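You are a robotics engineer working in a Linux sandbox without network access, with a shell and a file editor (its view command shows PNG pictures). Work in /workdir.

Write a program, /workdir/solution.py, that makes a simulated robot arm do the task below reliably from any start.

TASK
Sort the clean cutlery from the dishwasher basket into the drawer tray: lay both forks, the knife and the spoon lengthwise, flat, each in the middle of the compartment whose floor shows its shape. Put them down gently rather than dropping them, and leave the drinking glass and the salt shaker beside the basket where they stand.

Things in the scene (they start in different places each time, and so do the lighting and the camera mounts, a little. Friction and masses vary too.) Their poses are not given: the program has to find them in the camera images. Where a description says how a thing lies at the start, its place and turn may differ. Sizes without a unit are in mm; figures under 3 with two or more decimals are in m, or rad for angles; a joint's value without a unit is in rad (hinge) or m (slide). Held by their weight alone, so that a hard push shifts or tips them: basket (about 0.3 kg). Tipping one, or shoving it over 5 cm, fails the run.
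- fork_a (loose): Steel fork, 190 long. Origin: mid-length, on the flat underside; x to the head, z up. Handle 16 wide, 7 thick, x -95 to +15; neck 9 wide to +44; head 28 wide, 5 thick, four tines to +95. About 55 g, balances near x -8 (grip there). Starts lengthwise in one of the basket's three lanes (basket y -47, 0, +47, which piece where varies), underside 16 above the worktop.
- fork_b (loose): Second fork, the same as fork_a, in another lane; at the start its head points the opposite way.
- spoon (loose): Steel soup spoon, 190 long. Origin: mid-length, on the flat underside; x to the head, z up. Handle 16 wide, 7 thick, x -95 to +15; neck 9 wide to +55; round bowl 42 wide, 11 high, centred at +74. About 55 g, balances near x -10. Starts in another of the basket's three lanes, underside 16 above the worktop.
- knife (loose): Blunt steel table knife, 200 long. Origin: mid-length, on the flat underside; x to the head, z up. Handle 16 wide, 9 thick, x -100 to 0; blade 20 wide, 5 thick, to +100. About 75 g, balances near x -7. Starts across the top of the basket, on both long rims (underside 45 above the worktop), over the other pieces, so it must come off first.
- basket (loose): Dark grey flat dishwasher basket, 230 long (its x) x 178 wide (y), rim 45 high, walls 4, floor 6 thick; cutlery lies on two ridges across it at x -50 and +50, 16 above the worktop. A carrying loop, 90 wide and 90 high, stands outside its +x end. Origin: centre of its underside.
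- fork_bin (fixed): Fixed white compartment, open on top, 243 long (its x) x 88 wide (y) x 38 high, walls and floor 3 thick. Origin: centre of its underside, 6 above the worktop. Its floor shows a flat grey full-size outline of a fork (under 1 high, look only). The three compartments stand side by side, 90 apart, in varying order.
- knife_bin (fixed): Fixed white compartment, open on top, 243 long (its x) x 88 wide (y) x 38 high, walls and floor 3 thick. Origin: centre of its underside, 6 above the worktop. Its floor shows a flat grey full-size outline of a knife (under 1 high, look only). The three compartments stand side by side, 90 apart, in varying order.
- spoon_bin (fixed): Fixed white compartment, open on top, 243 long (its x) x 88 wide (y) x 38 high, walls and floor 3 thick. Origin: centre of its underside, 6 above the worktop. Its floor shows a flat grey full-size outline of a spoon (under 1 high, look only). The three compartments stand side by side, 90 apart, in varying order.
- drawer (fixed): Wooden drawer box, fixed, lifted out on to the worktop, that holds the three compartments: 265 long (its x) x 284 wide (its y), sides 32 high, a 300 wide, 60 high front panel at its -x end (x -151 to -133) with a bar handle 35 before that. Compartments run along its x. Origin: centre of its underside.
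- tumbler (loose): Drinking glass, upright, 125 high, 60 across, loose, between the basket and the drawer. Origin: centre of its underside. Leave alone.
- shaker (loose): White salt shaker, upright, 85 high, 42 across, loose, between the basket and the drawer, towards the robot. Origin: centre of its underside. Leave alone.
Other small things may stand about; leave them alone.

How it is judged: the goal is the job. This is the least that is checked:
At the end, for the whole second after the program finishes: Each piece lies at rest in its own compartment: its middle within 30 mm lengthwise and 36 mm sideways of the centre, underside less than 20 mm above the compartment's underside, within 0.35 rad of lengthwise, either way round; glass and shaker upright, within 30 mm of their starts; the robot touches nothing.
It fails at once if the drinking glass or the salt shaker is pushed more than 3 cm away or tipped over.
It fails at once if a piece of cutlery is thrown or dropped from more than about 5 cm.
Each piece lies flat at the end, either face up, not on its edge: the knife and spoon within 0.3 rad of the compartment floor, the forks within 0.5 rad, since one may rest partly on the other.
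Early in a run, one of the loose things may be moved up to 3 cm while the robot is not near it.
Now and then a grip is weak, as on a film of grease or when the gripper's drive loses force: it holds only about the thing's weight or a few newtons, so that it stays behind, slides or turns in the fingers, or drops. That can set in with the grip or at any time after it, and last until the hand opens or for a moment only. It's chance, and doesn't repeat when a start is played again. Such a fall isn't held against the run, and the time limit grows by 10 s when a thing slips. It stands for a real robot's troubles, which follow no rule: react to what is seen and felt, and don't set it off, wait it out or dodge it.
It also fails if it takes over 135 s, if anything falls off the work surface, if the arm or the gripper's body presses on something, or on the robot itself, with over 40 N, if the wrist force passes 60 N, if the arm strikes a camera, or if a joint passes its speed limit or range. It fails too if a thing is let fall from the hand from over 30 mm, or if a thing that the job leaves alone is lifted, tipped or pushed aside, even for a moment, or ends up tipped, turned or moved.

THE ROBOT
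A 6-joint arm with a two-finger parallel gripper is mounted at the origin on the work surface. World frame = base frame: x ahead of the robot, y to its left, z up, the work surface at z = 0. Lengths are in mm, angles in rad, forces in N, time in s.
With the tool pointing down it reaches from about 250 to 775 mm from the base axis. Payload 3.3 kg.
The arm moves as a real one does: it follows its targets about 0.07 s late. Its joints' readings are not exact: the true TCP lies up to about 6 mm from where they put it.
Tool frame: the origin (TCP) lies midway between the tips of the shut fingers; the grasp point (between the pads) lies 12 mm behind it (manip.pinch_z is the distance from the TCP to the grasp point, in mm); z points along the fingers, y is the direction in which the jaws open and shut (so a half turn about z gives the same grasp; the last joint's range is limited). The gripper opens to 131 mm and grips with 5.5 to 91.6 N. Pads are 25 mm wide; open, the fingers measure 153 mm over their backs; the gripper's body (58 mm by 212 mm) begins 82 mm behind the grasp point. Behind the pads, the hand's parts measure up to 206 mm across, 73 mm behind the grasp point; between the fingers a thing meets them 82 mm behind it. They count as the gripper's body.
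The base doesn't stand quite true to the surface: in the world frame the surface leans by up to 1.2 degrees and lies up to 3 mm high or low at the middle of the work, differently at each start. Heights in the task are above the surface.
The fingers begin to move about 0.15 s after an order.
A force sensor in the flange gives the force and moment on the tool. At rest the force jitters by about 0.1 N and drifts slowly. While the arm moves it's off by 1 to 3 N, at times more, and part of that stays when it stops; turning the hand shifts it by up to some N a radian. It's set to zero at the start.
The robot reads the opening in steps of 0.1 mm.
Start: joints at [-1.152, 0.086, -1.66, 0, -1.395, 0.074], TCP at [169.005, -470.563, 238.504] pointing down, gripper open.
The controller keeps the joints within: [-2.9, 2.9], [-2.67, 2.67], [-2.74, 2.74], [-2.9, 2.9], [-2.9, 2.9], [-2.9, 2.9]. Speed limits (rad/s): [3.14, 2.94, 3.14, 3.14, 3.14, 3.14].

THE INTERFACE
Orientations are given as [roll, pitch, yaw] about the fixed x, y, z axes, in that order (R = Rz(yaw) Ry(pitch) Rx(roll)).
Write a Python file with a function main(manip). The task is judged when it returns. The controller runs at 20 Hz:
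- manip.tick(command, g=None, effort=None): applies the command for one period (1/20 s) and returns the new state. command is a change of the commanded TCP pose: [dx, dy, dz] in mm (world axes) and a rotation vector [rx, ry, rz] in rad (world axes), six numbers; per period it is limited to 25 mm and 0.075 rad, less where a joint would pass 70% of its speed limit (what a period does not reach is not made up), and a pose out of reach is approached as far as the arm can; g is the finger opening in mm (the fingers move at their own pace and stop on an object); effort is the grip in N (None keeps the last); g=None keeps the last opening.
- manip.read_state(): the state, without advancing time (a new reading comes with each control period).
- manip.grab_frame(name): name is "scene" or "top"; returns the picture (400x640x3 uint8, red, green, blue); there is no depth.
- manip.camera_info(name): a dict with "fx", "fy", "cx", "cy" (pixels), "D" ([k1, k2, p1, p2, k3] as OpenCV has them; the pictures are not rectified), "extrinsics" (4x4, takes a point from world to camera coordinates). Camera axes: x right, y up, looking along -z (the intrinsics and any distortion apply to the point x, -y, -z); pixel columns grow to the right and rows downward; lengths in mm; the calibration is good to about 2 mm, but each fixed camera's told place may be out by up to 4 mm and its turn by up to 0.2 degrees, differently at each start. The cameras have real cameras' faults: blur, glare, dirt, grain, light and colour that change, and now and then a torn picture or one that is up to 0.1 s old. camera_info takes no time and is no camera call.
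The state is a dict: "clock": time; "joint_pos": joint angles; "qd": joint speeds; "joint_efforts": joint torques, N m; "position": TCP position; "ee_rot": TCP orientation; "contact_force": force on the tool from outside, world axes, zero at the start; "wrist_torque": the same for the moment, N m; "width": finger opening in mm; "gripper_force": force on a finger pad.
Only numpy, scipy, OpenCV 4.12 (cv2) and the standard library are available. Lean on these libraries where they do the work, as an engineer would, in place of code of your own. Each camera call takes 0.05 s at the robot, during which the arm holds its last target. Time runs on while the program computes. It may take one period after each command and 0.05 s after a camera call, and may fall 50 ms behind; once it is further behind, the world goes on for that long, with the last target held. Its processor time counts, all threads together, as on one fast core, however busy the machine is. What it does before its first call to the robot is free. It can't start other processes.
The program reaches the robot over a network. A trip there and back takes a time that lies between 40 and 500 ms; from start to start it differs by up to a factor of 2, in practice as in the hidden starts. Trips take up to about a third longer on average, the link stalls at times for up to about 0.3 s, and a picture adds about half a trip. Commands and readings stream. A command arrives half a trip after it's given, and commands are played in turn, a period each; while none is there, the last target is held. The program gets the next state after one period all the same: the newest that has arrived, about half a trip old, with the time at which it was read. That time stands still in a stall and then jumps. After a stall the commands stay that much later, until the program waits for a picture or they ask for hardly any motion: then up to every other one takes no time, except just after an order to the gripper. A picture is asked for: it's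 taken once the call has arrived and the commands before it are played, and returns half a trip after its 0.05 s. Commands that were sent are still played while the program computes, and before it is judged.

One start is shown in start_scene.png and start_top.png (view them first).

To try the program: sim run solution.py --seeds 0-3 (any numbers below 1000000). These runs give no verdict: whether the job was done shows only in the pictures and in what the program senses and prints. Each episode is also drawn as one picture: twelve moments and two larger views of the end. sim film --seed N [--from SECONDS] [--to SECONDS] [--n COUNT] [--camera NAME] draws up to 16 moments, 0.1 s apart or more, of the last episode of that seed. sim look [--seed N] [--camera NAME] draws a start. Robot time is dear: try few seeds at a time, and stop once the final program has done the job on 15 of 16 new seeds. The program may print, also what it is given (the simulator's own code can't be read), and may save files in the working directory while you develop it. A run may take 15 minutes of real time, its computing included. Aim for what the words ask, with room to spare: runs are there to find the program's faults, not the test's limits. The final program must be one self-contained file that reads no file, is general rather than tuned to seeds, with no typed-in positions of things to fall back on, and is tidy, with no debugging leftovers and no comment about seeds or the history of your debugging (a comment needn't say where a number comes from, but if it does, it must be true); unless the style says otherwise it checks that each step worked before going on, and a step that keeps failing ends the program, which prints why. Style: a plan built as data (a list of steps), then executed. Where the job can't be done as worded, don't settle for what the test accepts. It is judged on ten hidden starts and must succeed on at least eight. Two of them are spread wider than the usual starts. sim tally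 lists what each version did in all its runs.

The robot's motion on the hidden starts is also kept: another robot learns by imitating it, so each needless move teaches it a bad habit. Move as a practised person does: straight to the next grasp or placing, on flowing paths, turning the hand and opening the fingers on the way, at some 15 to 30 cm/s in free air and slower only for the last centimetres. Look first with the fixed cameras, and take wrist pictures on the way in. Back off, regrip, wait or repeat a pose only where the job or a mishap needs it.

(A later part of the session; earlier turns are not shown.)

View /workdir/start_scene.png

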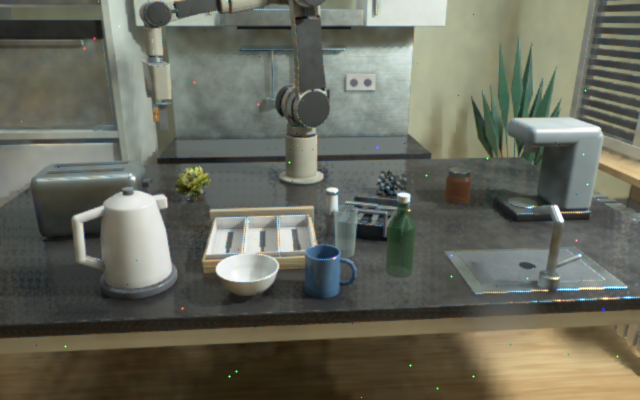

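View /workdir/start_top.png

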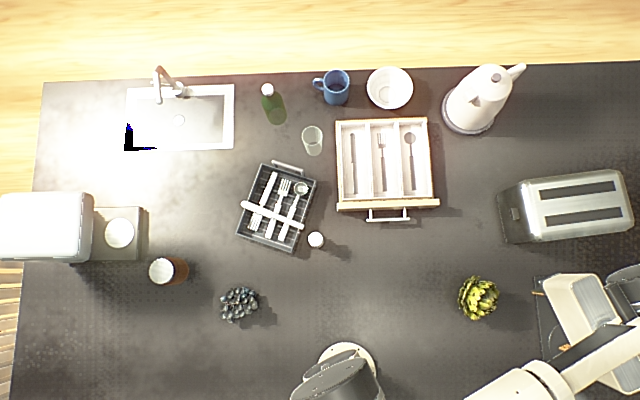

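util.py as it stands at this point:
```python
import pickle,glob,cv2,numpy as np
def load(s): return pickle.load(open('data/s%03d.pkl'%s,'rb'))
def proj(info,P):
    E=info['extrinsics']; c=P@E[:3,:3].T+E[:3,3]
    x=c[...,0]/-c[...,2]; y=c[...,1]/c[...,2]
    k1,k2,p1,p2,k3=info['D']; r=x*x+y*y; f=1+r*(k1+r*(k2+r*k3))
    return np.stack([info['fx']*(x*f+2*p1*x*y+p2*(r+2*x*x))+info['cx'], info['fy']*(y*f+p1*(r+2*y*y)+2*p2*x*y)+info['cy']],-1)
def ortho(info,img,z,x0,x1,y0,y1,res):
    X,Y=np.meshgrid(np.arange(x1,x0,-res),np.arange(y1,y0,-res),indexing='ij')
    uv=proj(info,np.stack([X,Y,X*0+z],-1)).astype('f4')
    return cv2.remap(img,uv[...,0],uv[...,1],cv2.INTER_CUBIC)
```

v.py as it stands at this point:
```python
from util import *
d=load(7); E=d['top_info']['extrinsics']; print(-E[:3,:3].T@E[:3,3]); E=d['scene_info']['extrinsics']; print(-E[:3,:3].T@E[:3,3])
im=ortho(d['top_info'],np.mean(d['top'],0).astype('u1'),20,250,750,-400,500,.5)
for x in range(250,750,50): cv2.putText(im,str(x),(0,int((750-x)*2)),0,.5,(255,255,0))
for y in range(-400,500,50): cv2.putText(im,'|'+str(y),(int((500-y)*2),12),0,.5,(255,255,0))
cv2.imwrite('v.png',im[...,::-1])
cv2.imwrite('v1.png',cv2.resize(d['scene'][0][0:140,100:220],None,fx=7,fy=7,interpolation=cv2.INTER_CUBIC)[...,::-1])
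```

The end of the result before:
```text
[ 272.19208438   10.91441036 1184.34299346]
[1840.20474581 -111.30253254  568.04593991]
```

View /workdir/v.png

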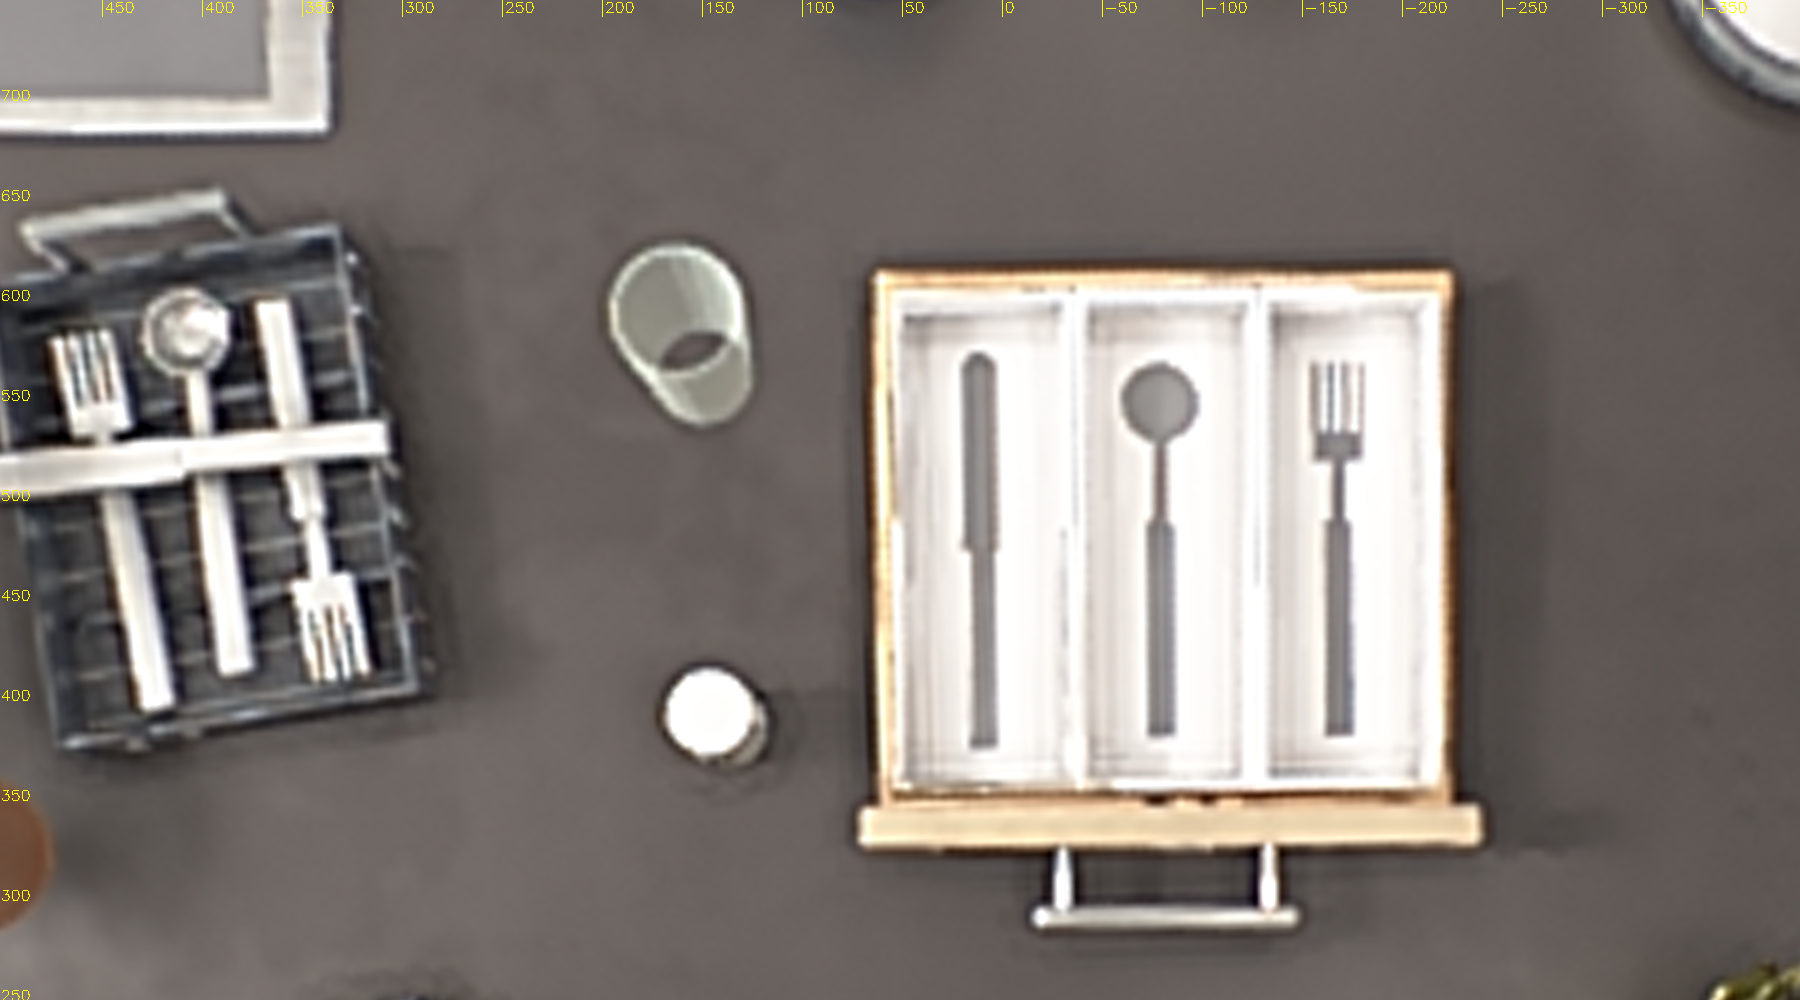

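```bash
cd /workdir; cat > exp1.py <<'E'
import numpy as np, pickle
from scipy.spatial.transform import Rotation as R
def main(m):
    s=m.read_state(); p=s['position'].copy(); r=R.from_euler('xyz',s['ee_rot']); log=[]; pics=[]
    def tick(q,rr,g=None,e=None):
        nonlocal p,r
        s=m.tick(np.r_[q-p,(rr*r.inv()).as_rotvec()],g,e); p=q.copy(); r=rr
        log.append(dict(s,cmd=q.copy(),g=g)); return s
    def go(q,yaw,v=220,g=None):
        q=np.array(q,float); r1=R.from_euler('xyz',[np.pi,0,yaw]); p0=p.copy(); r0=r; rv=(r1*r0.inv()).as_rotvec()
        n=int(max(np.linalg.norm(q-p0)/v*30,np.linalg.norm(rv)/.04,6))
        for i in range(1,n+1):
            u=i/n; u=u*u*(3-2*u); tick(p0+(q-p0)*u,R.from_rotvec(rv*u)*r0,g)
    def pic():
        pics.append((m.grab_frame('top'),m.grab_frame('scene'),m.read_state()))
    def touch(v,zmin,F=4):
        for i in range(10): s=tick(p,r)
        f0=s['contact_force'][2]
        while p[2]>zmin:
            s=tick(p-[0,0,v/20],r)
            if s['contact_force'][2]-f0>F: break
        for i in range(14): s=tick(p,r)
        print('touch',p,s['position'],s['contact_force'])
    go([480,150,200],-1.4,g=50); pic()
    go([513,384,130],-1.47); pic()
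    go([513,384,42],-1.47,100)
    for i in range(25): s=tick(p,r,0,20)
    print(s); pic()
    go([513,384,160],-1.47); go([475,10,160],0); go([459,10,25],0,100)
    touch(4,-5); pic()
    for i in range(15): s=tick(p,r,30)
    go([459,10,160],0); go([490,438,160],.1,g=36); pic(); go([490,438,40],.1,100); touch(5,-8); pic()
    go([490,438,160],.1); go([480,-80,160],0); pic()
    pickle.dump((log,pics),open('data/exp1.pkl','wb'))
E
sim run exp1.py --seeds 7 --film; ls pics
cat > v.py <<'E'
from util import *
log,pics=pickle.load(open('data/exp1.pkl','rb'))
np.set_printoptions(precision=2,suppress=True,linewidth=200)
for i,s in enumerate(log):
    if s['cmd'][2]<43 or i%8==0: print(i,s['clock'],s['cmd'],s['position']-s['cmd'],s['contact_force'],s['wrist_torque'],s['g'],s['width'],round(s['gripper_force'],1))
ims=[p[0] for p in pics]; ims+=[pics[2][1],pics[3][1]]
cv2.imwrite('v.png',np.vstack([np.hstack(ims[3*i:3*i+3]) for i in range(3)])[...,::-1])
E
python3 v.py > log.txt; wc log.txt; awk 'NR<45 || NR%2==0' log.txt
```

View /workdir/v.png

```text
seed 7: ran (45.62 s)
  peaks (forces smoothed over 0.04 s; joint_speed as a share of its limit): {'wrist_N': 28.91, 'joint_speed': 0.39}
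  printed:
    {'clock': 10.8333, 'joint_pos': array([ 7.00330920e-01,  5.92329341e-01, -1.44796128e+00, -9.63088224e-04,
           -1.10234903e+00,  2.17071261e+00]), 'qd': array([-0.00112736,  0.00352962, -0.00043766, -0.00019061,  0.00166392,
            0.00214205]), 'joint_efforts': array([ -7.25178297, -34.81431108,  12.36007777,  -0.53708977,
             1.85916897,   0.20889722]), 'position': array([512.97873426, 383.63771613,  42.11439994]), 'ee_rot': array([ 3.14121323e+00, -1.30011545e-03, -1.46994616e+00]), 'contact_force': array([ 0.18063006, -0.37276358,  0.74094951]), 'wrist_torque': array([-0.02198266,  0.03267222, -0.00193064]), 'gripper_force': 26.44904093875084, 'width': 15.872}
    touch [459.   10.   13.2] [459.54529424   9.78474845  15.32602717] [-8.30787659  0.43004226 28.86186172]
    touch [490.  438.    8.5] [490.22103651 437.68366217  11.15685207] [-9.34299135 -2.56351092 19.80252177]
seed 7 drawn, picture: /workdir/pics/film_19_7.png
1 run
film_19_7.png
look_1.png
  355  6374 38185 log.txt
0 0.0 [ 169.05 -470.12  238.06] [-0.1  -0.21  0.01] [0. 0. 0.] [ 0.01 -0.   -0.01] 50 131.2 0.0
8 0.325 [ 176.96 -454.36  237.09] [ -7.91 -15.87   1.32] [ 0.2  -0.46 -0.24] [-0.02 -0.01 -0.01] 50 128.512 0.0
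16 0.725 [ 195.79 -416.8   234.79] [-17.17 -33.8    2.57] [-0.81 -0.08  0.01] [-0.02  0.   -0.  ] 50 51.712 0.0
24 1.1083 [ 223.25 -362.04  231.43] [-28.79 -57.33   3.78] [-0.03 -0.36 -0.23] [-0.02  0.   -0.  ] 50 50.047999999999995 0.0
32 1.5 [ 257.04 -294.65  227.29] [-36.1  -72.16   4.95] [-0.18 -0.04  0.26] [-0.02  0.    0.  ] 50 50.047999999999995 0.0
40 1.9 [ 294.85 -219.24  222.66] [-44.16 -89.11   5.89] [ 0.42 -0.1  -0.4 ] [-0.01  0.02 -0.01] 50 50.047999999999995 0.0
48 2.3167 [ 334.4  -140.38  217.82] [-44.1  -90.83   6.17] [-0.42  0.24 -0.38] [-0.03  0.01  0.  ] 50 50.047999999999995 0.0
56 2.7083 [373.36 -62.67 213.05] [-45.65 -90.78   6.49] [ 0.58 -0.73  0.18] [-0.01  0.01  0.01] 50 50.047999999999995 0.0
64 3.1167 [409.45   9.3  208.64] [-44.28 -82.59   5.18] [ 0.76 -1.39 -0.19] [-0.03  0.   -0.01] 50 50.047999999999995 0.0
72 3.5167 [440.36  70.95 204.85] [-38.64 -71.52   4.7 ] [-0.16 -0.57  0.49] [-0.03 -0.   -0.  ] 50 50.047999999999995 0.0
80 3.8667 [463.8  117.69 201.98] [-33.95 -62.3    4.29] [-0.28 -0.29  0.15] [-0.01  0.01 -0.  ] 50 50.047999999999995 0.0
88 4.2917 [477.45 144.92 200.31] [-18.41 -35.33   2.63] [ 0.13 -0.42  0.28] [-0.04 -0.01 -0.01] 50 50.047999999999995 0.0
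96 5.7667 [480.77 155.45 198.37] [-0.54 -5.61  2.01] [ 0.09 -1.04  0.47] [-0.05  0.01 -0.02] None 50.047999999999995 0.0
104 6.1417 [488.56 210.67 181.85] [ -8.36 -55.47  17.45] [-0.83 -1.52  0.36] [-0.11  0.05 -0.  ] None 50.047999999999995 0.0
112 6.575 [500.22 293.39 157.11] [-10.94 -76.13  23.1 ] [ 0.03 -1.18  0.32] [-0.06 -0.   -0.01] None 50.047999999999995 0.0
120 6.9667 [510.12 363.61 136.1 ] [ -9.62 -64.69  19.35] [-0.43 -0.66  0.87] [-0.03  0.01 -0.01] None 50.047999999999995 0.0
128 8.35 [513.   384.   128.52] [0.02 0.02 1.45] [ 0.5  -0.92 -0.1 ] [-0.03 -0.   -0.  ] None 50.047999999999995 0.0
136 8.775 [513.   384.   100.96] [-0.01 -0.01 29.02] [ 0.3  -0.72 -0.04] [-0.05  0.01  0.  ] None 50.047999999999995 0.0
144 9.1583 [513.   384.    61.87] [-0.    0.01 43.98] [ 0.86 -0.53  0.08] [-0.05  0.   -0.01] None 50.047999999999995 0.0
151 9.525 [513.   384.    42.38] [-0.22 -0.17 25.53] [-0.27 -0.78  0.35] [-0.04  0.01 -0.01] None 50.047999999999995 0.0
152 9.5833 [513. 384.  42.] [-0.22 -0.17 20.6 ] [ 0.47 -0.1  -0.09] [-0.04 -0.    0.  ] None 50.047999999999995 0.0
153 9.6333 [513. 384.  42.] [-0.23 -0.18 16.37] [ 0.11 -0.4   0.5 ] [-0.05 -0.01 -0.  ] 0 50.047999999999995 0.0
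154 9.6667 [513. 384.  42.] [-0.24 -0.18 13.73] [ 0.1  -0.67  0.34] [-0.05 -0.   -0.01] 0 50.047999999999995 0.0
155 9.7083 [513. 384.  42.] [-0.24 -0.18 10.71] [-0.05 -0.48 -0.02] [-0.03  0.   -0.02] 0 50.047999999999995 0.0
156 9.7583 [513. 384.  42.] [-0.24 -0.19  7.48] [ 0.09 -0.73 -0.13] [-0.04  0.   -0.01] 0 50.047999999999995 0.0
157 9.8083 [513. 384.  42.] [-0.25 -0.19  4.77] [ 0.23 -0.97 -0.17] [-0.04  0.    0.01] 0 50.047999999999995 0.0
158 9.8583 [513. 384.  42.] [-0.26 -0.19  2.63] [ 0.44 -0.26  0.23] [-0.05 -0.02 -0.01] 0 50.047999999999995 0.0
159 9.8833 [513. 384.  42.] [-0.26 -0.2   1.79] [ 0.54 -0.79 -0.  ] [-0.05 -0.    0.01] 0 50.047999999999995 0.0
160 9.9333 [513. 384.  42.] [-0.26 -0.19  0.61] [ 0.41 -1.1  -0.14] [-0.05 -0.01 -0.01] 0 50.047999999999995 0.0
161 9.9833 [513. 384.  42.] [-0.25 -0.19  0.13] [ 0.49 -0.65 -0.05] [-0.04 -0.   -0.  ] 0 50.047999999999995 0.0
162 10.05 [513. 384.  42.] [-0.2  -0.15  0.11] [ 0.6  -0.57  0.26] [-0.04  0.01 -0.01] 0 50.047999999999995 0.0
163 10.1167 [513. 384.  42.] [-0.2  -0.15  0.11] [ 0.29 -0.6   0.45] [-0.04 -0.01 -0.01] 0 46.208 0.0
164 10.1667 [513. 384.  42.] [-0.2  -0.15  0.11] [ 0.57 -0.8   0.4 ] [-0.05 -0.01 -0.01] 0 37.248 0.0
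165 10.2083 [513. 384.  42.] [-0.2  -0.15  0.1 ] [ 0.13 -0.48  0.43] [-0.03 -0.   -0.  ] 0 28.416 0.0
166 10.2583 [513. 384.  42.] [-0.18 -0.14  0.12] [ 0.61 -0.9   0.43] [-0.15 -0.15  0.01] 0 17.152 3.0
167 10.3083 [513. 384.  42.] [-0.19 -0.14  0.11] [ 0.23 -0.49  0.8 ] [-0.03  0.01  0.  ] 0 15.872 26.5
168 10.3167 [513. 384.  42.] [-0.19 -0.14  0.11] [ 0.27 -0.52  0.52] [-0.06 -0.01  0.  ] 0 15.872 26.5
169 10.3417 [513. 384.  42.] [-0.19 -0.13  0.11] [ 0.23 -0.44  0.87] [-0.05  0.01 -0.  ] 0 15.872 26.5
170 10.3917 [513. 384.  42.] [-0.19 -0.14  0.11] [ 0.24 -0.48  0.74] [-0.06 -0.    0.01] 0 15.872 26.5
171 10.475 [513. 384.  42.] [-0.19 -0.14  0.11] [ 0.22 -0.38  0.55] [-0.06  0.01  0.  ] 0 15.872 26.5
172 10.525 [513. 384.  42.] [-0.19 -0.14  0.11] [ 0.35 -0.6   0.53] [-0.05  0.   -0.01] 0 15.872 26.5
173 10.625 [513. 384.  42.] [-0.19 -0.14  0.11] [ 0.37 -0.36  0.69] [-0.06 -0.01  0.  ] 0 15.872 26.5
174 10.6833 [513. 384.  42.] [-0.19 -0.13  0.12] [ 0.13 -0.48  0.69] [-0.06  0.   -0.  ] 0 15.872 26.5
175 10.7333 [513. 384.  42.] [-0.14 -0.21  0.12] [ 0.34 -0.5   0.62] [-0.02  0.03 -0.  ] 0 15.872 26.4
177 10.8333 [513. 384.  42.] [-0.02 -0.36  0.11] [ 0.18 -0.37  0.74] [-0.02  0.03 -0.  ] 0 15.872 26.4
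192 12.75 [513.   384.   158.67] [ -0.35  -0.76 -62.41] [ 0.51 -0.62 -0.9 ] [-0.04 -0.02  0.01] None 15.872 26.4
208 13.55 [505.07 305.97 160.  ] [ 5.35 58.84  0.58] [ 0.16 -0.28 -1.42] [0. 0. 0.] None 15.872 26.4
224 14.3667 [487.95 137.44 160.  ] [ 7.84 84.54  1.17] [-0.24  1.68 -1.71] [0.01 0.03 0.  ] None 15.872 26.4
240 15.15 [475.66  16.54 160.  ] [ 3.91 46.49  1.42] [-2.02  1.95 -0.97] [-0.    0.06  0.04] None 15.872 26.4
256 15.9417 [471.54  10.   130.84] [ 3.45 -0.53 27.93] [-2.93  1.64 -0.26] [0.03 0.07 0.04] None 15.872 26.4
272 16.7583 [462.46  10.    54.16] [ 4.6  -0.81 39.25] [-2.43  1.51 -1.15] [0.02 0.06 0.04] None 15.872 26.4
276 16.9583 [460.66  10.    39.04] [ 4.   -0.38 34.34] [-2.86  1.15 -0.33] [0.03 0.07 0.04] None 15.872 26.4
278 17.0583 [459.97  10.    33.2 ] [ 3.55 -0.29 30.66] [-2.43  1.46 -0.95] [0.01 0.07 0.05] None 15.872 26.4
280 17.1583 [459.45  10.    28.78] [ 3.01 -0.25 26.16] [-2.74  0.72  0.05] [0.02 0.07 0.04] None 15.872 26.4
282 17.25 [459.12  10.    25.98] [ 2.45 -0.24 21.48] [-2.44  1.2  -0.29] [0.01 0.05 0.03] None 15.872 26.4
284 17.3417 [459.  10.  25.] [ 1.78 -0.23 15.81] [-2.73  1.23 -0.61] [0.03 0.06 0.05] None 15.872 26.4
286 17.4667 [459.  10.  25.] [ 0.9  -0.24  8.38] [-2.22  1.    0.8 ] [0.02 0.19 0.04] None 15.872 26.2
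288 17.5333 [459.  10.  25.] [ 0.72 -0.21  5.48] [-2.12  1.8   1.77] [0.07 0.22 0.03] None 15.872 22.1
290 17.6583 [459.  10.  25.] [ 0.46 -0.2   1.72] [-1.78  1.33  1.65] [0.03 0.18 0.03] None 15.872 20.7
292 17.75 [459.  10.  25.] [ 0.15 -0.22  0.51] [-1.8   1.34  1.9 ] [0.03 0.19 0.02] None 15.872 20.6
294 17.8417 [459.  10.  25.] [ 0.13 -0.23  0.43] [-1.9   1.42  1.98] [0.02 0.22 0.04] None 15.872 20.6
296 17.9667 [459.   10.   24.6] [ 0.13 -0.23  0.83] [-1.94  1.41  1.83] [0.02 0.2  0.03] None 15.872 20.6
298 18.0583 [459.   10.   24.2] [ 0.13 -0.23  1.23] [-2.03  1.47  1.68] [0.02 0.2  0.04] None 15.872 20.6
300 18.15 [459.   10.   23.8] [ 0.13 -0.23  1.63] [-2.19  1.39  2.03] [0.01 0.2  0.04] None 15.872 20.6
302 18.2417 [459.   10.   23.4] [ 0.13 -0.23  2.03] [-2.26  1.36  1.94] [0.03 0.19 0.04] None 15.872 20.6
304 18.3417 [459.  10.  23.] [ 0.15 -0.23  2.28] [-2.73  1.44  2.39] [0.03 0.32 0.04] None 15.872 20.6
306 18.375 [459.   10.   22.6] [ 0.14 -0.22  2.56] [-2.64  1.45  2.05] [0.01 0.3  0.04] None 15.872 20.6
308 18.5583 [459.   10.   22.2] [ 0.11 -0.23  2.01] [-2.44  1.36  1.99] [0.03 0.26 0.05] None 15.872 20.5
310 18.6667 [459.   10.   21.8] [ 0.09 -0.23  1.99] [-2.16  1.14  2.01] [0.03 0.24 0.02] None 15.872 20.5
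312 18.7667 [459.   10.   21.4] [ 0.08 -0.23  2.09] [-2.34  1.34  1.93] [0.04 0.24 0.02] None 15.872 20.5
314 18.8417 [459.  10.  21.] [ 0.06 -0.23  2.17] [-2.22  1.37  2.05] [0.03 0.24 0.03] None 15.872 20.4
316 18.9417 [459.   10.   20.6] [ 0.05 -0.23  2.15] [-2.5   1.24  2.09] [0.03 0.27 0.03] None 15.872 20.4
318 19.0583 [459.   10.   20.2] [ 0.03 -0.23  2.07] [-2.53  1.16  1.69] [0.02 0.28 0.04] None 15.872 20.4
320 19.1333 [459.   10.   19.8] [ 0.01 -0.24  2.16] [-2.2   1.13  1.67] [0.01 0.27 0.03] None 15.872 20.4
322 19.2167 [459.   10.   19.4] [-0.01 -0.24  2.23] [-2.2   1.01  1.7 ] [0.03 0.31 0.04] None 15.872 20.4
324 19.2833 [459.  10.  19.] [-0.02 -0.24  2.36] [-2.52  1.31  1.72] [0.04 0.32 0.02] None 15.872 20.4
326 19.45 [459.   10.   18.6] [-0.06 -0.24  2.08] [-2.77  1.22  1.74] [0.03 0.37 0.01] None 15.872 20.4
328 19.55 [459.   10.   18.2] [-0.08 -0.25  2.07] [-2.74  1.39  1.76] [0.04 0.41 0.03] None 15.872 20.3
330 19.6417 [459.   10.   17.8] [-0.08 -0.25  2.1 ] [-3.62  1.36  1.77] [0.03 0.41 0.04] None 15.872 20.3
332 19.7583 [459.   10.   17.4] [ 0.01 -0.24  2.07] [-2.94  1.28  1.85] [0.02 0.41 0.04] None 15.872 20.3
334 19.8417 [459.  10.  17.] [ 0.02 -0.24  2.14] [-2.91  1.69  1.71] [0.02 0.41 0.04] None 15.872 20.3
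336 19.9417 [459.   10.   16.6] [ 0.03 -0.23  2.14] [-3.18  1.37  1.65] [0.01 0.39 0.04] None 15.872 20.3
338 20.0583 [459.   10.   16.2] [ 0.04 -0.23  2.08] [-3.04  1.46  1.86] [0.03 0.41 0.05] None 15.872 20.3
340 20.15 [459.   10.   15.8] [ 0.05 -0.23  2.11] [-3.07  1.8   2.12] [0.02 0.4  0.04] None 15.872 20.3
342 20.2583 [459.   10.   15.4] [ 0.05 -0.23  2.08] [-2.89  1.39  1.98] [0.02 0.39 0.05] None 15.872 20.3
344 20.3583 [459.  10.  15.] [ 0.05 -0.23  2.08] [-2.88  1.47  1.84] [0.02 0.39 0.02] None 15.872 20.3
346 20.4583 [459.   10.   14.6] [ 0.06 -0.23  2.08] [-3.03  1.39  1.95] [0.03 0.4  0.04] None 15.872 20.3
348 20.5583 [459.   10.   14.2] [ 0.06 -0.23  2.08] [-3.06  1.32  2.27] [0.02 0.38 0.05] None 15.872 20.3
350 20.6333 [459.   10.   13.8] [ 0.06 -0.24  2.18] [-2.92  1.27  2.22] [0.02 0.39 0.02] None 15.872 20.3
352 20.7167 [459.   10.   13.4] [ 0.1  -0.23  2.29] [-3.43  1.28  4.95] [0.02 0.46 0.03] None 15.872 20.3
354 20.85 [459.   10.   13.2] [ 0.14 -0.23  2.37] [-4.89  1.23 12.07] [0.02 0.77 0.04] None 15.872 20.3
356 20.95 [459.   10.   13.2] [ 0.22 -0.23  2.31] [-5.71  1.12 17.18] [-0.01  0.96  0.04] None 15.872 20.3
358 21.0667 [459.   10.   13.2] [ 0.36 -0.23  2.23] [-7.02  0.64 22.61] [-0.08  1.15  0.03] None 15.872 20.3
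360 21.1417 [459.   10.   13.2] [ 0.41 -0.22  2.18] [-8.06  0.86 26.93] [-0.06  1.34  0.04] None 15.872 20.3
362 21.2667 [459.   10.   13.2] [ 0.55 -0.21  2.13] [-8.24  0.33 28.83] [-0.12  1.32  0.04] None 15.872 20.2
364 21.35 [459.   10.   13.2] [ 0.55 -0.21  2.13] [-8.27  0.46 28.85] [-0.12  1.32  0.03] None 15.872 20.2
366 21.4667 [459.   10.   13.2] [ 0.54 -0.22  2.13] [-8.21  0.58 28.68] [-0.14  1.32  0.03] None 15.872 20.2
368 22.55 [459.   10.   13.2] [ 0.55 -0.21  2.13] [-8.14  0.43 28.97] [-0.12  1.31  0.04] 30 15.872 20.2
370 22.6667 [459.   10.   13.2] [ 0.55 -0.21  2.13] [-8.14  0.47 28.67] [-0.13  1.33  0.02] 30 15.872 20.2
372 22.7667 [459.   10.   13.2] [ 0.55 -0.22  2.13] [-8.12  0.5  28.85] [-0.12  1.33  0.04] 30 15.872 20.2
374 22.8667 [459.   10.   13.2] [ 0.55 -0.22  2.13] [-8.32  0.49 28.86] [-0.14  1.33  0.04] 30 15.872 20.2
376 22.9667 [459.   10.   13.2] [ 0.65 -0.16  1.8 ] [-4.93  1.02 -1.72] [0.03 0.24 0.03] 30 17.535999999999998 0.0
378 23.0583 [459.   10.   13.2] [ 0.52 -0.18  0.64] [-3.15  1.45  0.23] [0.02 0.08 0.04] 30 27.776 0.0
380 23.1583 [459.   10.   13.2] [ 0.06 -0.23  0.08] [-3.05  1.39  0.19] [0.03 0.08 0.04] 30 29.696 0.0
382 23.2583 [459.   10.   13.2] [ 0.04 -0.23  0.05] [-2.84  1.27  0.38] [0.02 0.09 0.04] 30 29.951999999999998 0.0
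384 23.3583 [459.    10.    17.31] [ 0.05 -0.23 -4.06] [-2.76  1.1   0.29] [0.03 0.09 0.03] None 29.951999999999998 0.0
386 23.4667 [459.    10.    28.47] [  0.05  -0.23 -15.21] [-2.93  1.46  0.27] [0.03 0.07 0.02] None 29.951999999999998 0.0
392 23.7583 [459.   10.   86.6] [ -2.37  -0.48 -71.98] [-1.88  1.5  -1.43] [0.01 0.05 0.05] None 29.951999999999998 0.0
408 24.5417 [459.93  22.79 160.  ] [ -1.88 -13.13  -6.14] [-2.86  0.95  0.75] [0.01 0.09 0.05] 36 29.951999999999998 0.0
424 25.3583 [469.   148.02 160.  ] [ -5.7  -78.88   0.62] [-2.34  0.9   0.07] [-0.02  0.08  0.03] 36 35.968 0.0
440 26.15 [481.48 320.42 160.  ] [ -7.06 -92.17   0.66] [-2.83  0.76  0.28] [0.01 0.08 0.04] 36 35.968 0.0
456 26.95 [489.58 432.17 160.  ] [ -4.09 -45.64   0.38] [-3.2   0.68 -0.58] [0.02 0.08 0.04] 36 35.968 0.0
472 28.85 [490.   438.   128.89] [ 0.12  0.23 30.83] [-3.33  1.15  0.57] [-0.01  0.08  0.04] None 35.968 0.0
488 29.65 [490.   438.    55.14] [-0.09 -0.23 35.75] [-3.85  0.81  0.27] [0.   0.08 0.04] None 35.968 0.0
494 29.9167 [490.   438.    41.07] [-0.1  -0.23 25.02] [-2.68  1.13 -0.21] [0.01 0.05 0.04] None 35.968 0.0
496 30.0583 [490. 438.  40.] [-0.06 -0.18 15.89] [-2.81  1.85  0.43] [0.   0.07 0.05] None 35.968 0.0
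498 30.0917 [490. 438.  40.] [-0.02 -0.15 13.69] [-3.12  1.67  0.28] [0.   0.08 0.05] None 35.968 0.0
500 30.2667 [490. 438.  40.] [-0.12 -0.24  4.26] [-3.19  0.99  0.25] [0.01 0.08 0.04] None 35.968 0.0
502 30.3 [490. 438.  40.] [-0.13 -0.25  3.04] [-3.08  0.78  0.37] [0.   0.08 0.04] None 35.968 0.0
504 30.3833 [490. 438.  40.] [-0.13 -0.25  0.93] [-2.86  1.19 -0.36] [0.   0.07 0.04] None 35.968 0.0
506 30.5167 [490. 438.  40.] [-0.08 -0.21  0.23] [-3.1   1.56  0.22] [0.   0.07 0.05] None 35.968 0.0
508 30.6417 [490.  438.   39.5] [-0.08 -0.21  0.73] [-3.16  1.37  0.15] [0.01 0.09 0.04] None 35.968 0.0
510 30.7333 [490. 438.  39.] [-0.08 -0.2   1.23] [-3.31  1.47  0.47] [0.01 0.07 0.04] None 35.968 0.0
512 30.825 [490.  438.   38.5] [-0.08 -0.21  1.73] [-3.11  1.37  0.38] [0.01 0.07 0.05] None 35.968 0.0
514 30.9333 [490. 438.  38.] [-0.08 -0.2   2.23] [-3.25  1.35  0.3 ] [0.   0.09 0.04] None 35.968 0.0
516 31.0583 [490.  438.   37.5] [0.23 0.11 2.74] [-2.91  1.15  0.3 ] [0.   0.08 0.04] None 35.968 0.0
518 31.1583 [490. 438.  37.] [0.32 0.2  3.19] [-3.    1.46  0.28] [0.01 0.07 0.04] None 35.968 0.0
520 31.25 [490.  438.   36.5] [0.15 0.02 3.06] [-3.05  1.19  0.26] [-0.    0.06  0.04] None 35.968 0.0
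522 31.35 [490. 438.  36.] [-0.   -0.13  2.68] [-2.92  1.26  0.49] [0.   0.07 0.04] None 35.968 0.0
524 31.4333 [490.  438.   35.5] [-0.04 -0.16  2.62] [-3.13  1.22  0.33] [0.01 0.08 0.05] None 35.968 0.0
526 31.5583 [490. 438.  35.] [-0.02 -0.15  2.49] [-2.95  1.19  0.35] [-0.01  0.08  0.04] None 35.968 0.0
528 31.6583 [490.  438.   34.5] [-0.02 -0.14  2.51] [-3.    1.19  0.45] [0.02 0.07 0.04] None 35.968 0.0
530 31.7083 [490. 438.  34.] [-0.02 -0.14  2.75] [-2.93  1.2   0.37] [0.02 0.08 0.04] None 35.968 0.0
532 31.7917 [490.  438.   33.5] [-0.02 -0.14  2.84] [-2.94  1.27  0.44] [0.   0.07 0.03] None 35.968 0.0
534 31.925 [490. 438.  33.] [-0.02 -0.15  2.66] [-3.09  1.28  0.47] [-0.01  0.07  0.04] None 35.968 0.0
536 32.05 [490.  438.   32.5] [-0.02 -0.15  2.54] [-3.19  1.42  0.45] [0.01 0.07 0.04] None 35.968 0.0
538 32.15 [490. 438.  32.] [-0.02 -0.15  2.54] [-3.22  1.35  0.4 ] [0.   0.08 0.04] None 35.968 0.0
540 32.25 [490.  438.   31.5] [-0.02 -0.15  2.54] [-2.93  1.41  0.54] [0.01 0.07 0.04] None 35.968 0.0
542 32.3583 [490. 438.  31.] [-0.03 -0.15  2.49] [-3.28  1.43  0.38] [0.   0.08 0.03] None 35.968 0.0
544 32.4583 [490.  438.   30.5] [-0.03 -0.15  2.49] [-3.24  1.46  0.45] [0.01 0.09 0.05] None 35.968 0.0
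546 32.5667 [490. 438.  30.] [-0.02 -0.15  2.45] [-3.43  1.48  0.37] [0.01 0.09 0.05] None 35.968 0.0
548 32.6 [490.  438.   29.5] [-0.02 -0.15  2.79] [-3.18  1.57  0.31] [0.01 0.08 0.05] None 35.968 0.0
550 32.7583 [490. 438.  29.] [-0.02 -0.15  2.5 ] [-3.26  1.23  0.41] [-0.01  0.08  0.05] None 35.968 0.0
552 32.8667 [490.  438.   28.5] [-0.03 -0.15  2.46] [-3.03  1.54  0.29] [0.01 0.08 0.03] None 35.968 0.0
554 32.9417 [490. 438.  28.] [-0.02 -0.15  2.58] [-3.08  1.27  0.57] [-0.    0.07  0.05] None 35.968 0.0
556 33.05 [490.  438.   27.5] [-0.02 -0.15  2.54] [-3.51  1.33  0.15] [0.01 0.09 0.05] None 35.968 0.0
558 33.1583 [490. 438.  27.] [-0.02 -0.15  2.5 ] [-2.95  1.29  0.42] [0.   0.08 0.04] None 35.968 0.0
560 33.2583 [490.  438.   26.5] [-0.02 -0.15  2.5 ] [-3.09  1.15  0.48] [-0.    0.08  0.05] None 35.968 0.0
562 33.3583 [490. 438.  26.] [-0.03 -0.15  2.49] [-2.62  1.43  0.28] [0.   0.06 0.03] None 35.968 0.0
564 33.4667 [490.  438.   25.5] [-0.02 -0.15  2.45] [-2.71  1.28  0.37] [0.   0.06 0.04] None 35.968 0.0
566 33.5583 [490. 438.  25.] [-0.02 -0.15  2.5 ] [-2.59  1.47  0.14] [-0.01  0.08  0.03] None 35.968 0.0
568 33.6417 [490.  438.   24.5] [-0.03 -0.15  2.58] [-3.01  1.26  0.09] [0.01 0.08 0.04] None 35.968 0.0
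570 33.7167 [490. 438.  24.] [-0.02 -0.15  2.71] [-3.01  1.39  0.13] [-0.    0.07  0.04] None 35.968 0.0
572 33.775 [490.  438.   23.5] [-0.02 -0.15  2.92] [-2.92  1.35  0.53] [0.   0.08 0.04] None 35.968 0.0
574 33.875 [490. 438.  23.] [-0.03 -0.15  2.92] [-3.12  1.18  0.43] [0.01 0.08 0.03] None 35.968 0.0
576 34.05 [490.  438.   22.5] [-0.03 -0.15  2.54] [-3.    1.09  0.44] [-0.    0.08  0.05] None 35.968 0.0
578 34.15 [490. 438.  22.] [-0.03 -0.15  2.54] [-3.03  1.14  0.71] [0.01 0.07 0.04] None 35.968 0.0
580 34.225 [490.  438.   21.5] [-0.02 -0.15  2.66] [-2.99  1.17  0.73] [0.   0.08 0.05] None 35.968 0.0
582 34.3667 [490. 438.  21.] [-0.03 -0.15  2.45] [-3.11  1.04  0.16] [0.   0.08 0.03] None 35.968 0.0
584 34.4583 [490.  438.   20.5] [-0.02 -0.15  2.5 ] [-2.91  1.01  0.21] [-0.    0.07  0.03] None 35.968 0.0
586 34.5583 [490. 438.  20.] [-0.03 -0.15  2.5 ] [-3.02  1.32  0.28] [-0.    0.08  0.04] None 35.968 0.0
588 34.6417 [490.  438.   19.5] [-0.03 -0.15  2.58] [-2.94  1.21  0.27] [-0.    0.07  0.05] None 35.968 0.0
590 34.675 [490. 438.  19.] [-0.03 -0.15  2.91] [-2.99  1.26  0.27] [0.   0.09 0.05] None 35.968 0.0
592 34.8667 [490.  438.   18.5] [-0.03 -0.15  2.46] [-3.28  1.1   0.1 ] [0.   0.09 0.05] None 35.968 0.0
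594 34.9667 [490. 438.  18.] [-0.03 -0.15  2.45] [-3.28  1.06  0.28] [-0.01  0.09  0.04] None 35.968 0.0
596 35.05 [490.  438.   17.5] [-0.03 -0.15  2.54] [-3.04  1.12  0.3 ] [0.01 0.07 0.04] None 35.968 0.0
598 35.15 [490. 438.  17.] [-0.03 -0.15  2.54] [-2.87  1.07  0.28] [-0.    0.1   0.03] None 35.968 0.0
600 35.1917 [490.  438.   16.5] [-0.03 -0.15  2.83] [-3.28  0.87  0.26] [-0.    0.07  0.03] None 35.968 0.0
602 35.2917 [490. 438.  16.] [-0.03 -0.15  2.83] [-3.36  0.96  0.02] [-0.02  0.07  0.05] None 35.968 0.0
604 35.4417 [490.  438.   15.5] [-0.03 -0.15  2.58] [-3.35  0.85  0.48] [-0.    0.08  0.03] None 35.968 0.0
606 35.5167 [490. 438.  15.] [-0.03 -0.15  2.71] [-3.15  0.81  0.31] [-0.01  0.09  0.05] None 35.968 0.0
608 35.575 [490.  438.   14.5] [-0.03 -0.15  2.91] [-3.25  0.98  0.37] [-0.01  0.07  0.04] None 35.968 0.0
610 35.7667 [490. 438.  14.] [-0.03 -0.15  2.46] [-3.16  0.98  0.38] [0.01 0.07 0.05] None 35.968 0.0
612 35.8417 [490.  438.   13.5] [-0.03 -0.15  2.58] [-3.1   1.07  0.35] [0.   0.07 0.04] None 35.968 0.0
614 35.9417 [490. 438.  13.] [-0.03 -0.15  2.58] [-3.16  1.08  0.13] [-0.02  0.08  0.04] None 35.968 0.0
616 36.0417 [490.  438.   12.5] [ 0.11 -0.3   2.58] [-3.3   1.09  0.04] [-0.    0.08  0.04] None 35.968 0.0
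618 36.1667 [490. 438.  12.] [ 0.16 -0.36  2.45] [-3.04  1.08  0.24] [-0.    0.08  0.04] None 35.968 0.0
620 36.2667 [490.  438.   11.5] [ 0.16 -0.37  2.45] [-3.03  1.19  0.45] [-0.    0.07  0.04] None 35.968 0.0
622 36.325 [490. 438.  11.] [ 0.16 -0.36  2.66] [-3.04  1.15  0.32] [-0.    0.07  0.04] None 35.968 0.0
624 36.4583 [490.  438.   10.5] [ 0.16 -0.36  2.5 ] [-3.4   1.04  0.25] [0.01 0.08 0.05] None 35.968 0.0
626 36.5333 [490. 438.  10.] [ 0.16 -0.36  2.62] [-3.05  1.18  0.23] [-0.    0.08  0.04] None 35.968 0.0
628 36.65 [490.  438.    9.5] [ 0.17 -0.36  2.54] [-3.31  0.75  0.27] [-0.01  0.09  0.04] None 35.968 0.0
630 36.7333 [490. 438.   9.] [ 0.16 -0.36  2.62] [-3.06  1.3   0.21] [-0.    0.07  0.03] None 35.968 0.0
632 36.8667 [490.  438.    8.5] [ 0.17 -0.36  2.78] [-4.13  0.7   5.83] [0.02 0.31 0.06] None 35.968 2.8
634 36.9583 [490.  438.    8.5] [ 0.19 -0.34  2.77] [-5.25 -0.4   7.22] [-0.17  0.56  0.09] None 35.968 3.4
636 37.0417 [490.  438.    8.5] [ 0.19 -0.33  2.71] [-6.64 -1.42 12.67] [-0.26  0.87  0.13] None 35.968 6.2
638 37.1417 [490.  438.    8.5] [ 0.2  -0.32  2.69] [-7.68 -2.2  16.24] [-0.36  1.13  0.17] None 35.968 7.9
640 37.2583 [490.  438.    8.5] [ 0.22 -0.32  2.65] [-9.16 -2.46 19.79] [-0.32  1.51  0.19] None 35.968 9.8
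642 37.3583 [490.  438.    8.5] [ 0.22 -0.32  2.65] [-9.32 -2.7  19.73] [-0.35  1.51  0.18] None 35.968 9.8
644 37.4583 [490.  438.    8.5] [ 0.22 -0.32  2.66] [-9.35 -2.62 19.71] [-0.34  1.51  0.2 ] None 35.968 9.8
646 37.5583 [490.  438.    8.5] [ 0.22 -0.32  2.66] [-9.34 -2.56 19.8 ] [-0.33  1.51  0.2 ] None 35.968 9.8
648 38.5833 [490.   438.    12.74] [ 0.22 -0.32 -1.59] [-9.22 -2.67 19.54] [-0.34  1.5   0.2 ] None 35.968 9.8
650 38.6917 [490.   438.    24.26] [  0.22  -0.32 -13.1 ] [-9.48 -2.61 19.75] [-0.34  1.51  0.19] None 35.968 9.8
652 38.775 [490.   438.    41.22] [  0.22  -0.32 -30.07] [-9.17 -2.37 19.79] [-0.34  1.5   0.19] None 35.968 9.8
664 39.3333 [490.   438.   155.76] [ -0.25  -0.84 -78.38] [-3.35  1.06 -0.74] [-0.01  0.09  0.04] None 35.968 0.0
680 40.1917 [488.96 384.13 160.  ] [ 0.06 40.71  0.61] [-3.33  2.54  0.25] [0.04 0.07 0.04] None 35.968 0.0
696 40.975 [486.06 234.12 160.  ] [ 1.46 81.66  0.6 ] [-2.86  1.72 -0.47] [0.02 0.07 0.06] None 35.968 0.0
712 41.7083 [482.72  60.92 160.  ] [ 1.56 98.77  0.79] [-2.43  1.72 -0.28] [0.   0.1  0.04] None 35.968 0.0
728 42.575 [480.36 -61.25 160.  ] [ 1.65 74.64  0.64] [-2.63  1.61 -0.12] [0.02 0.09 0.04] None 35.968 0.0
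```

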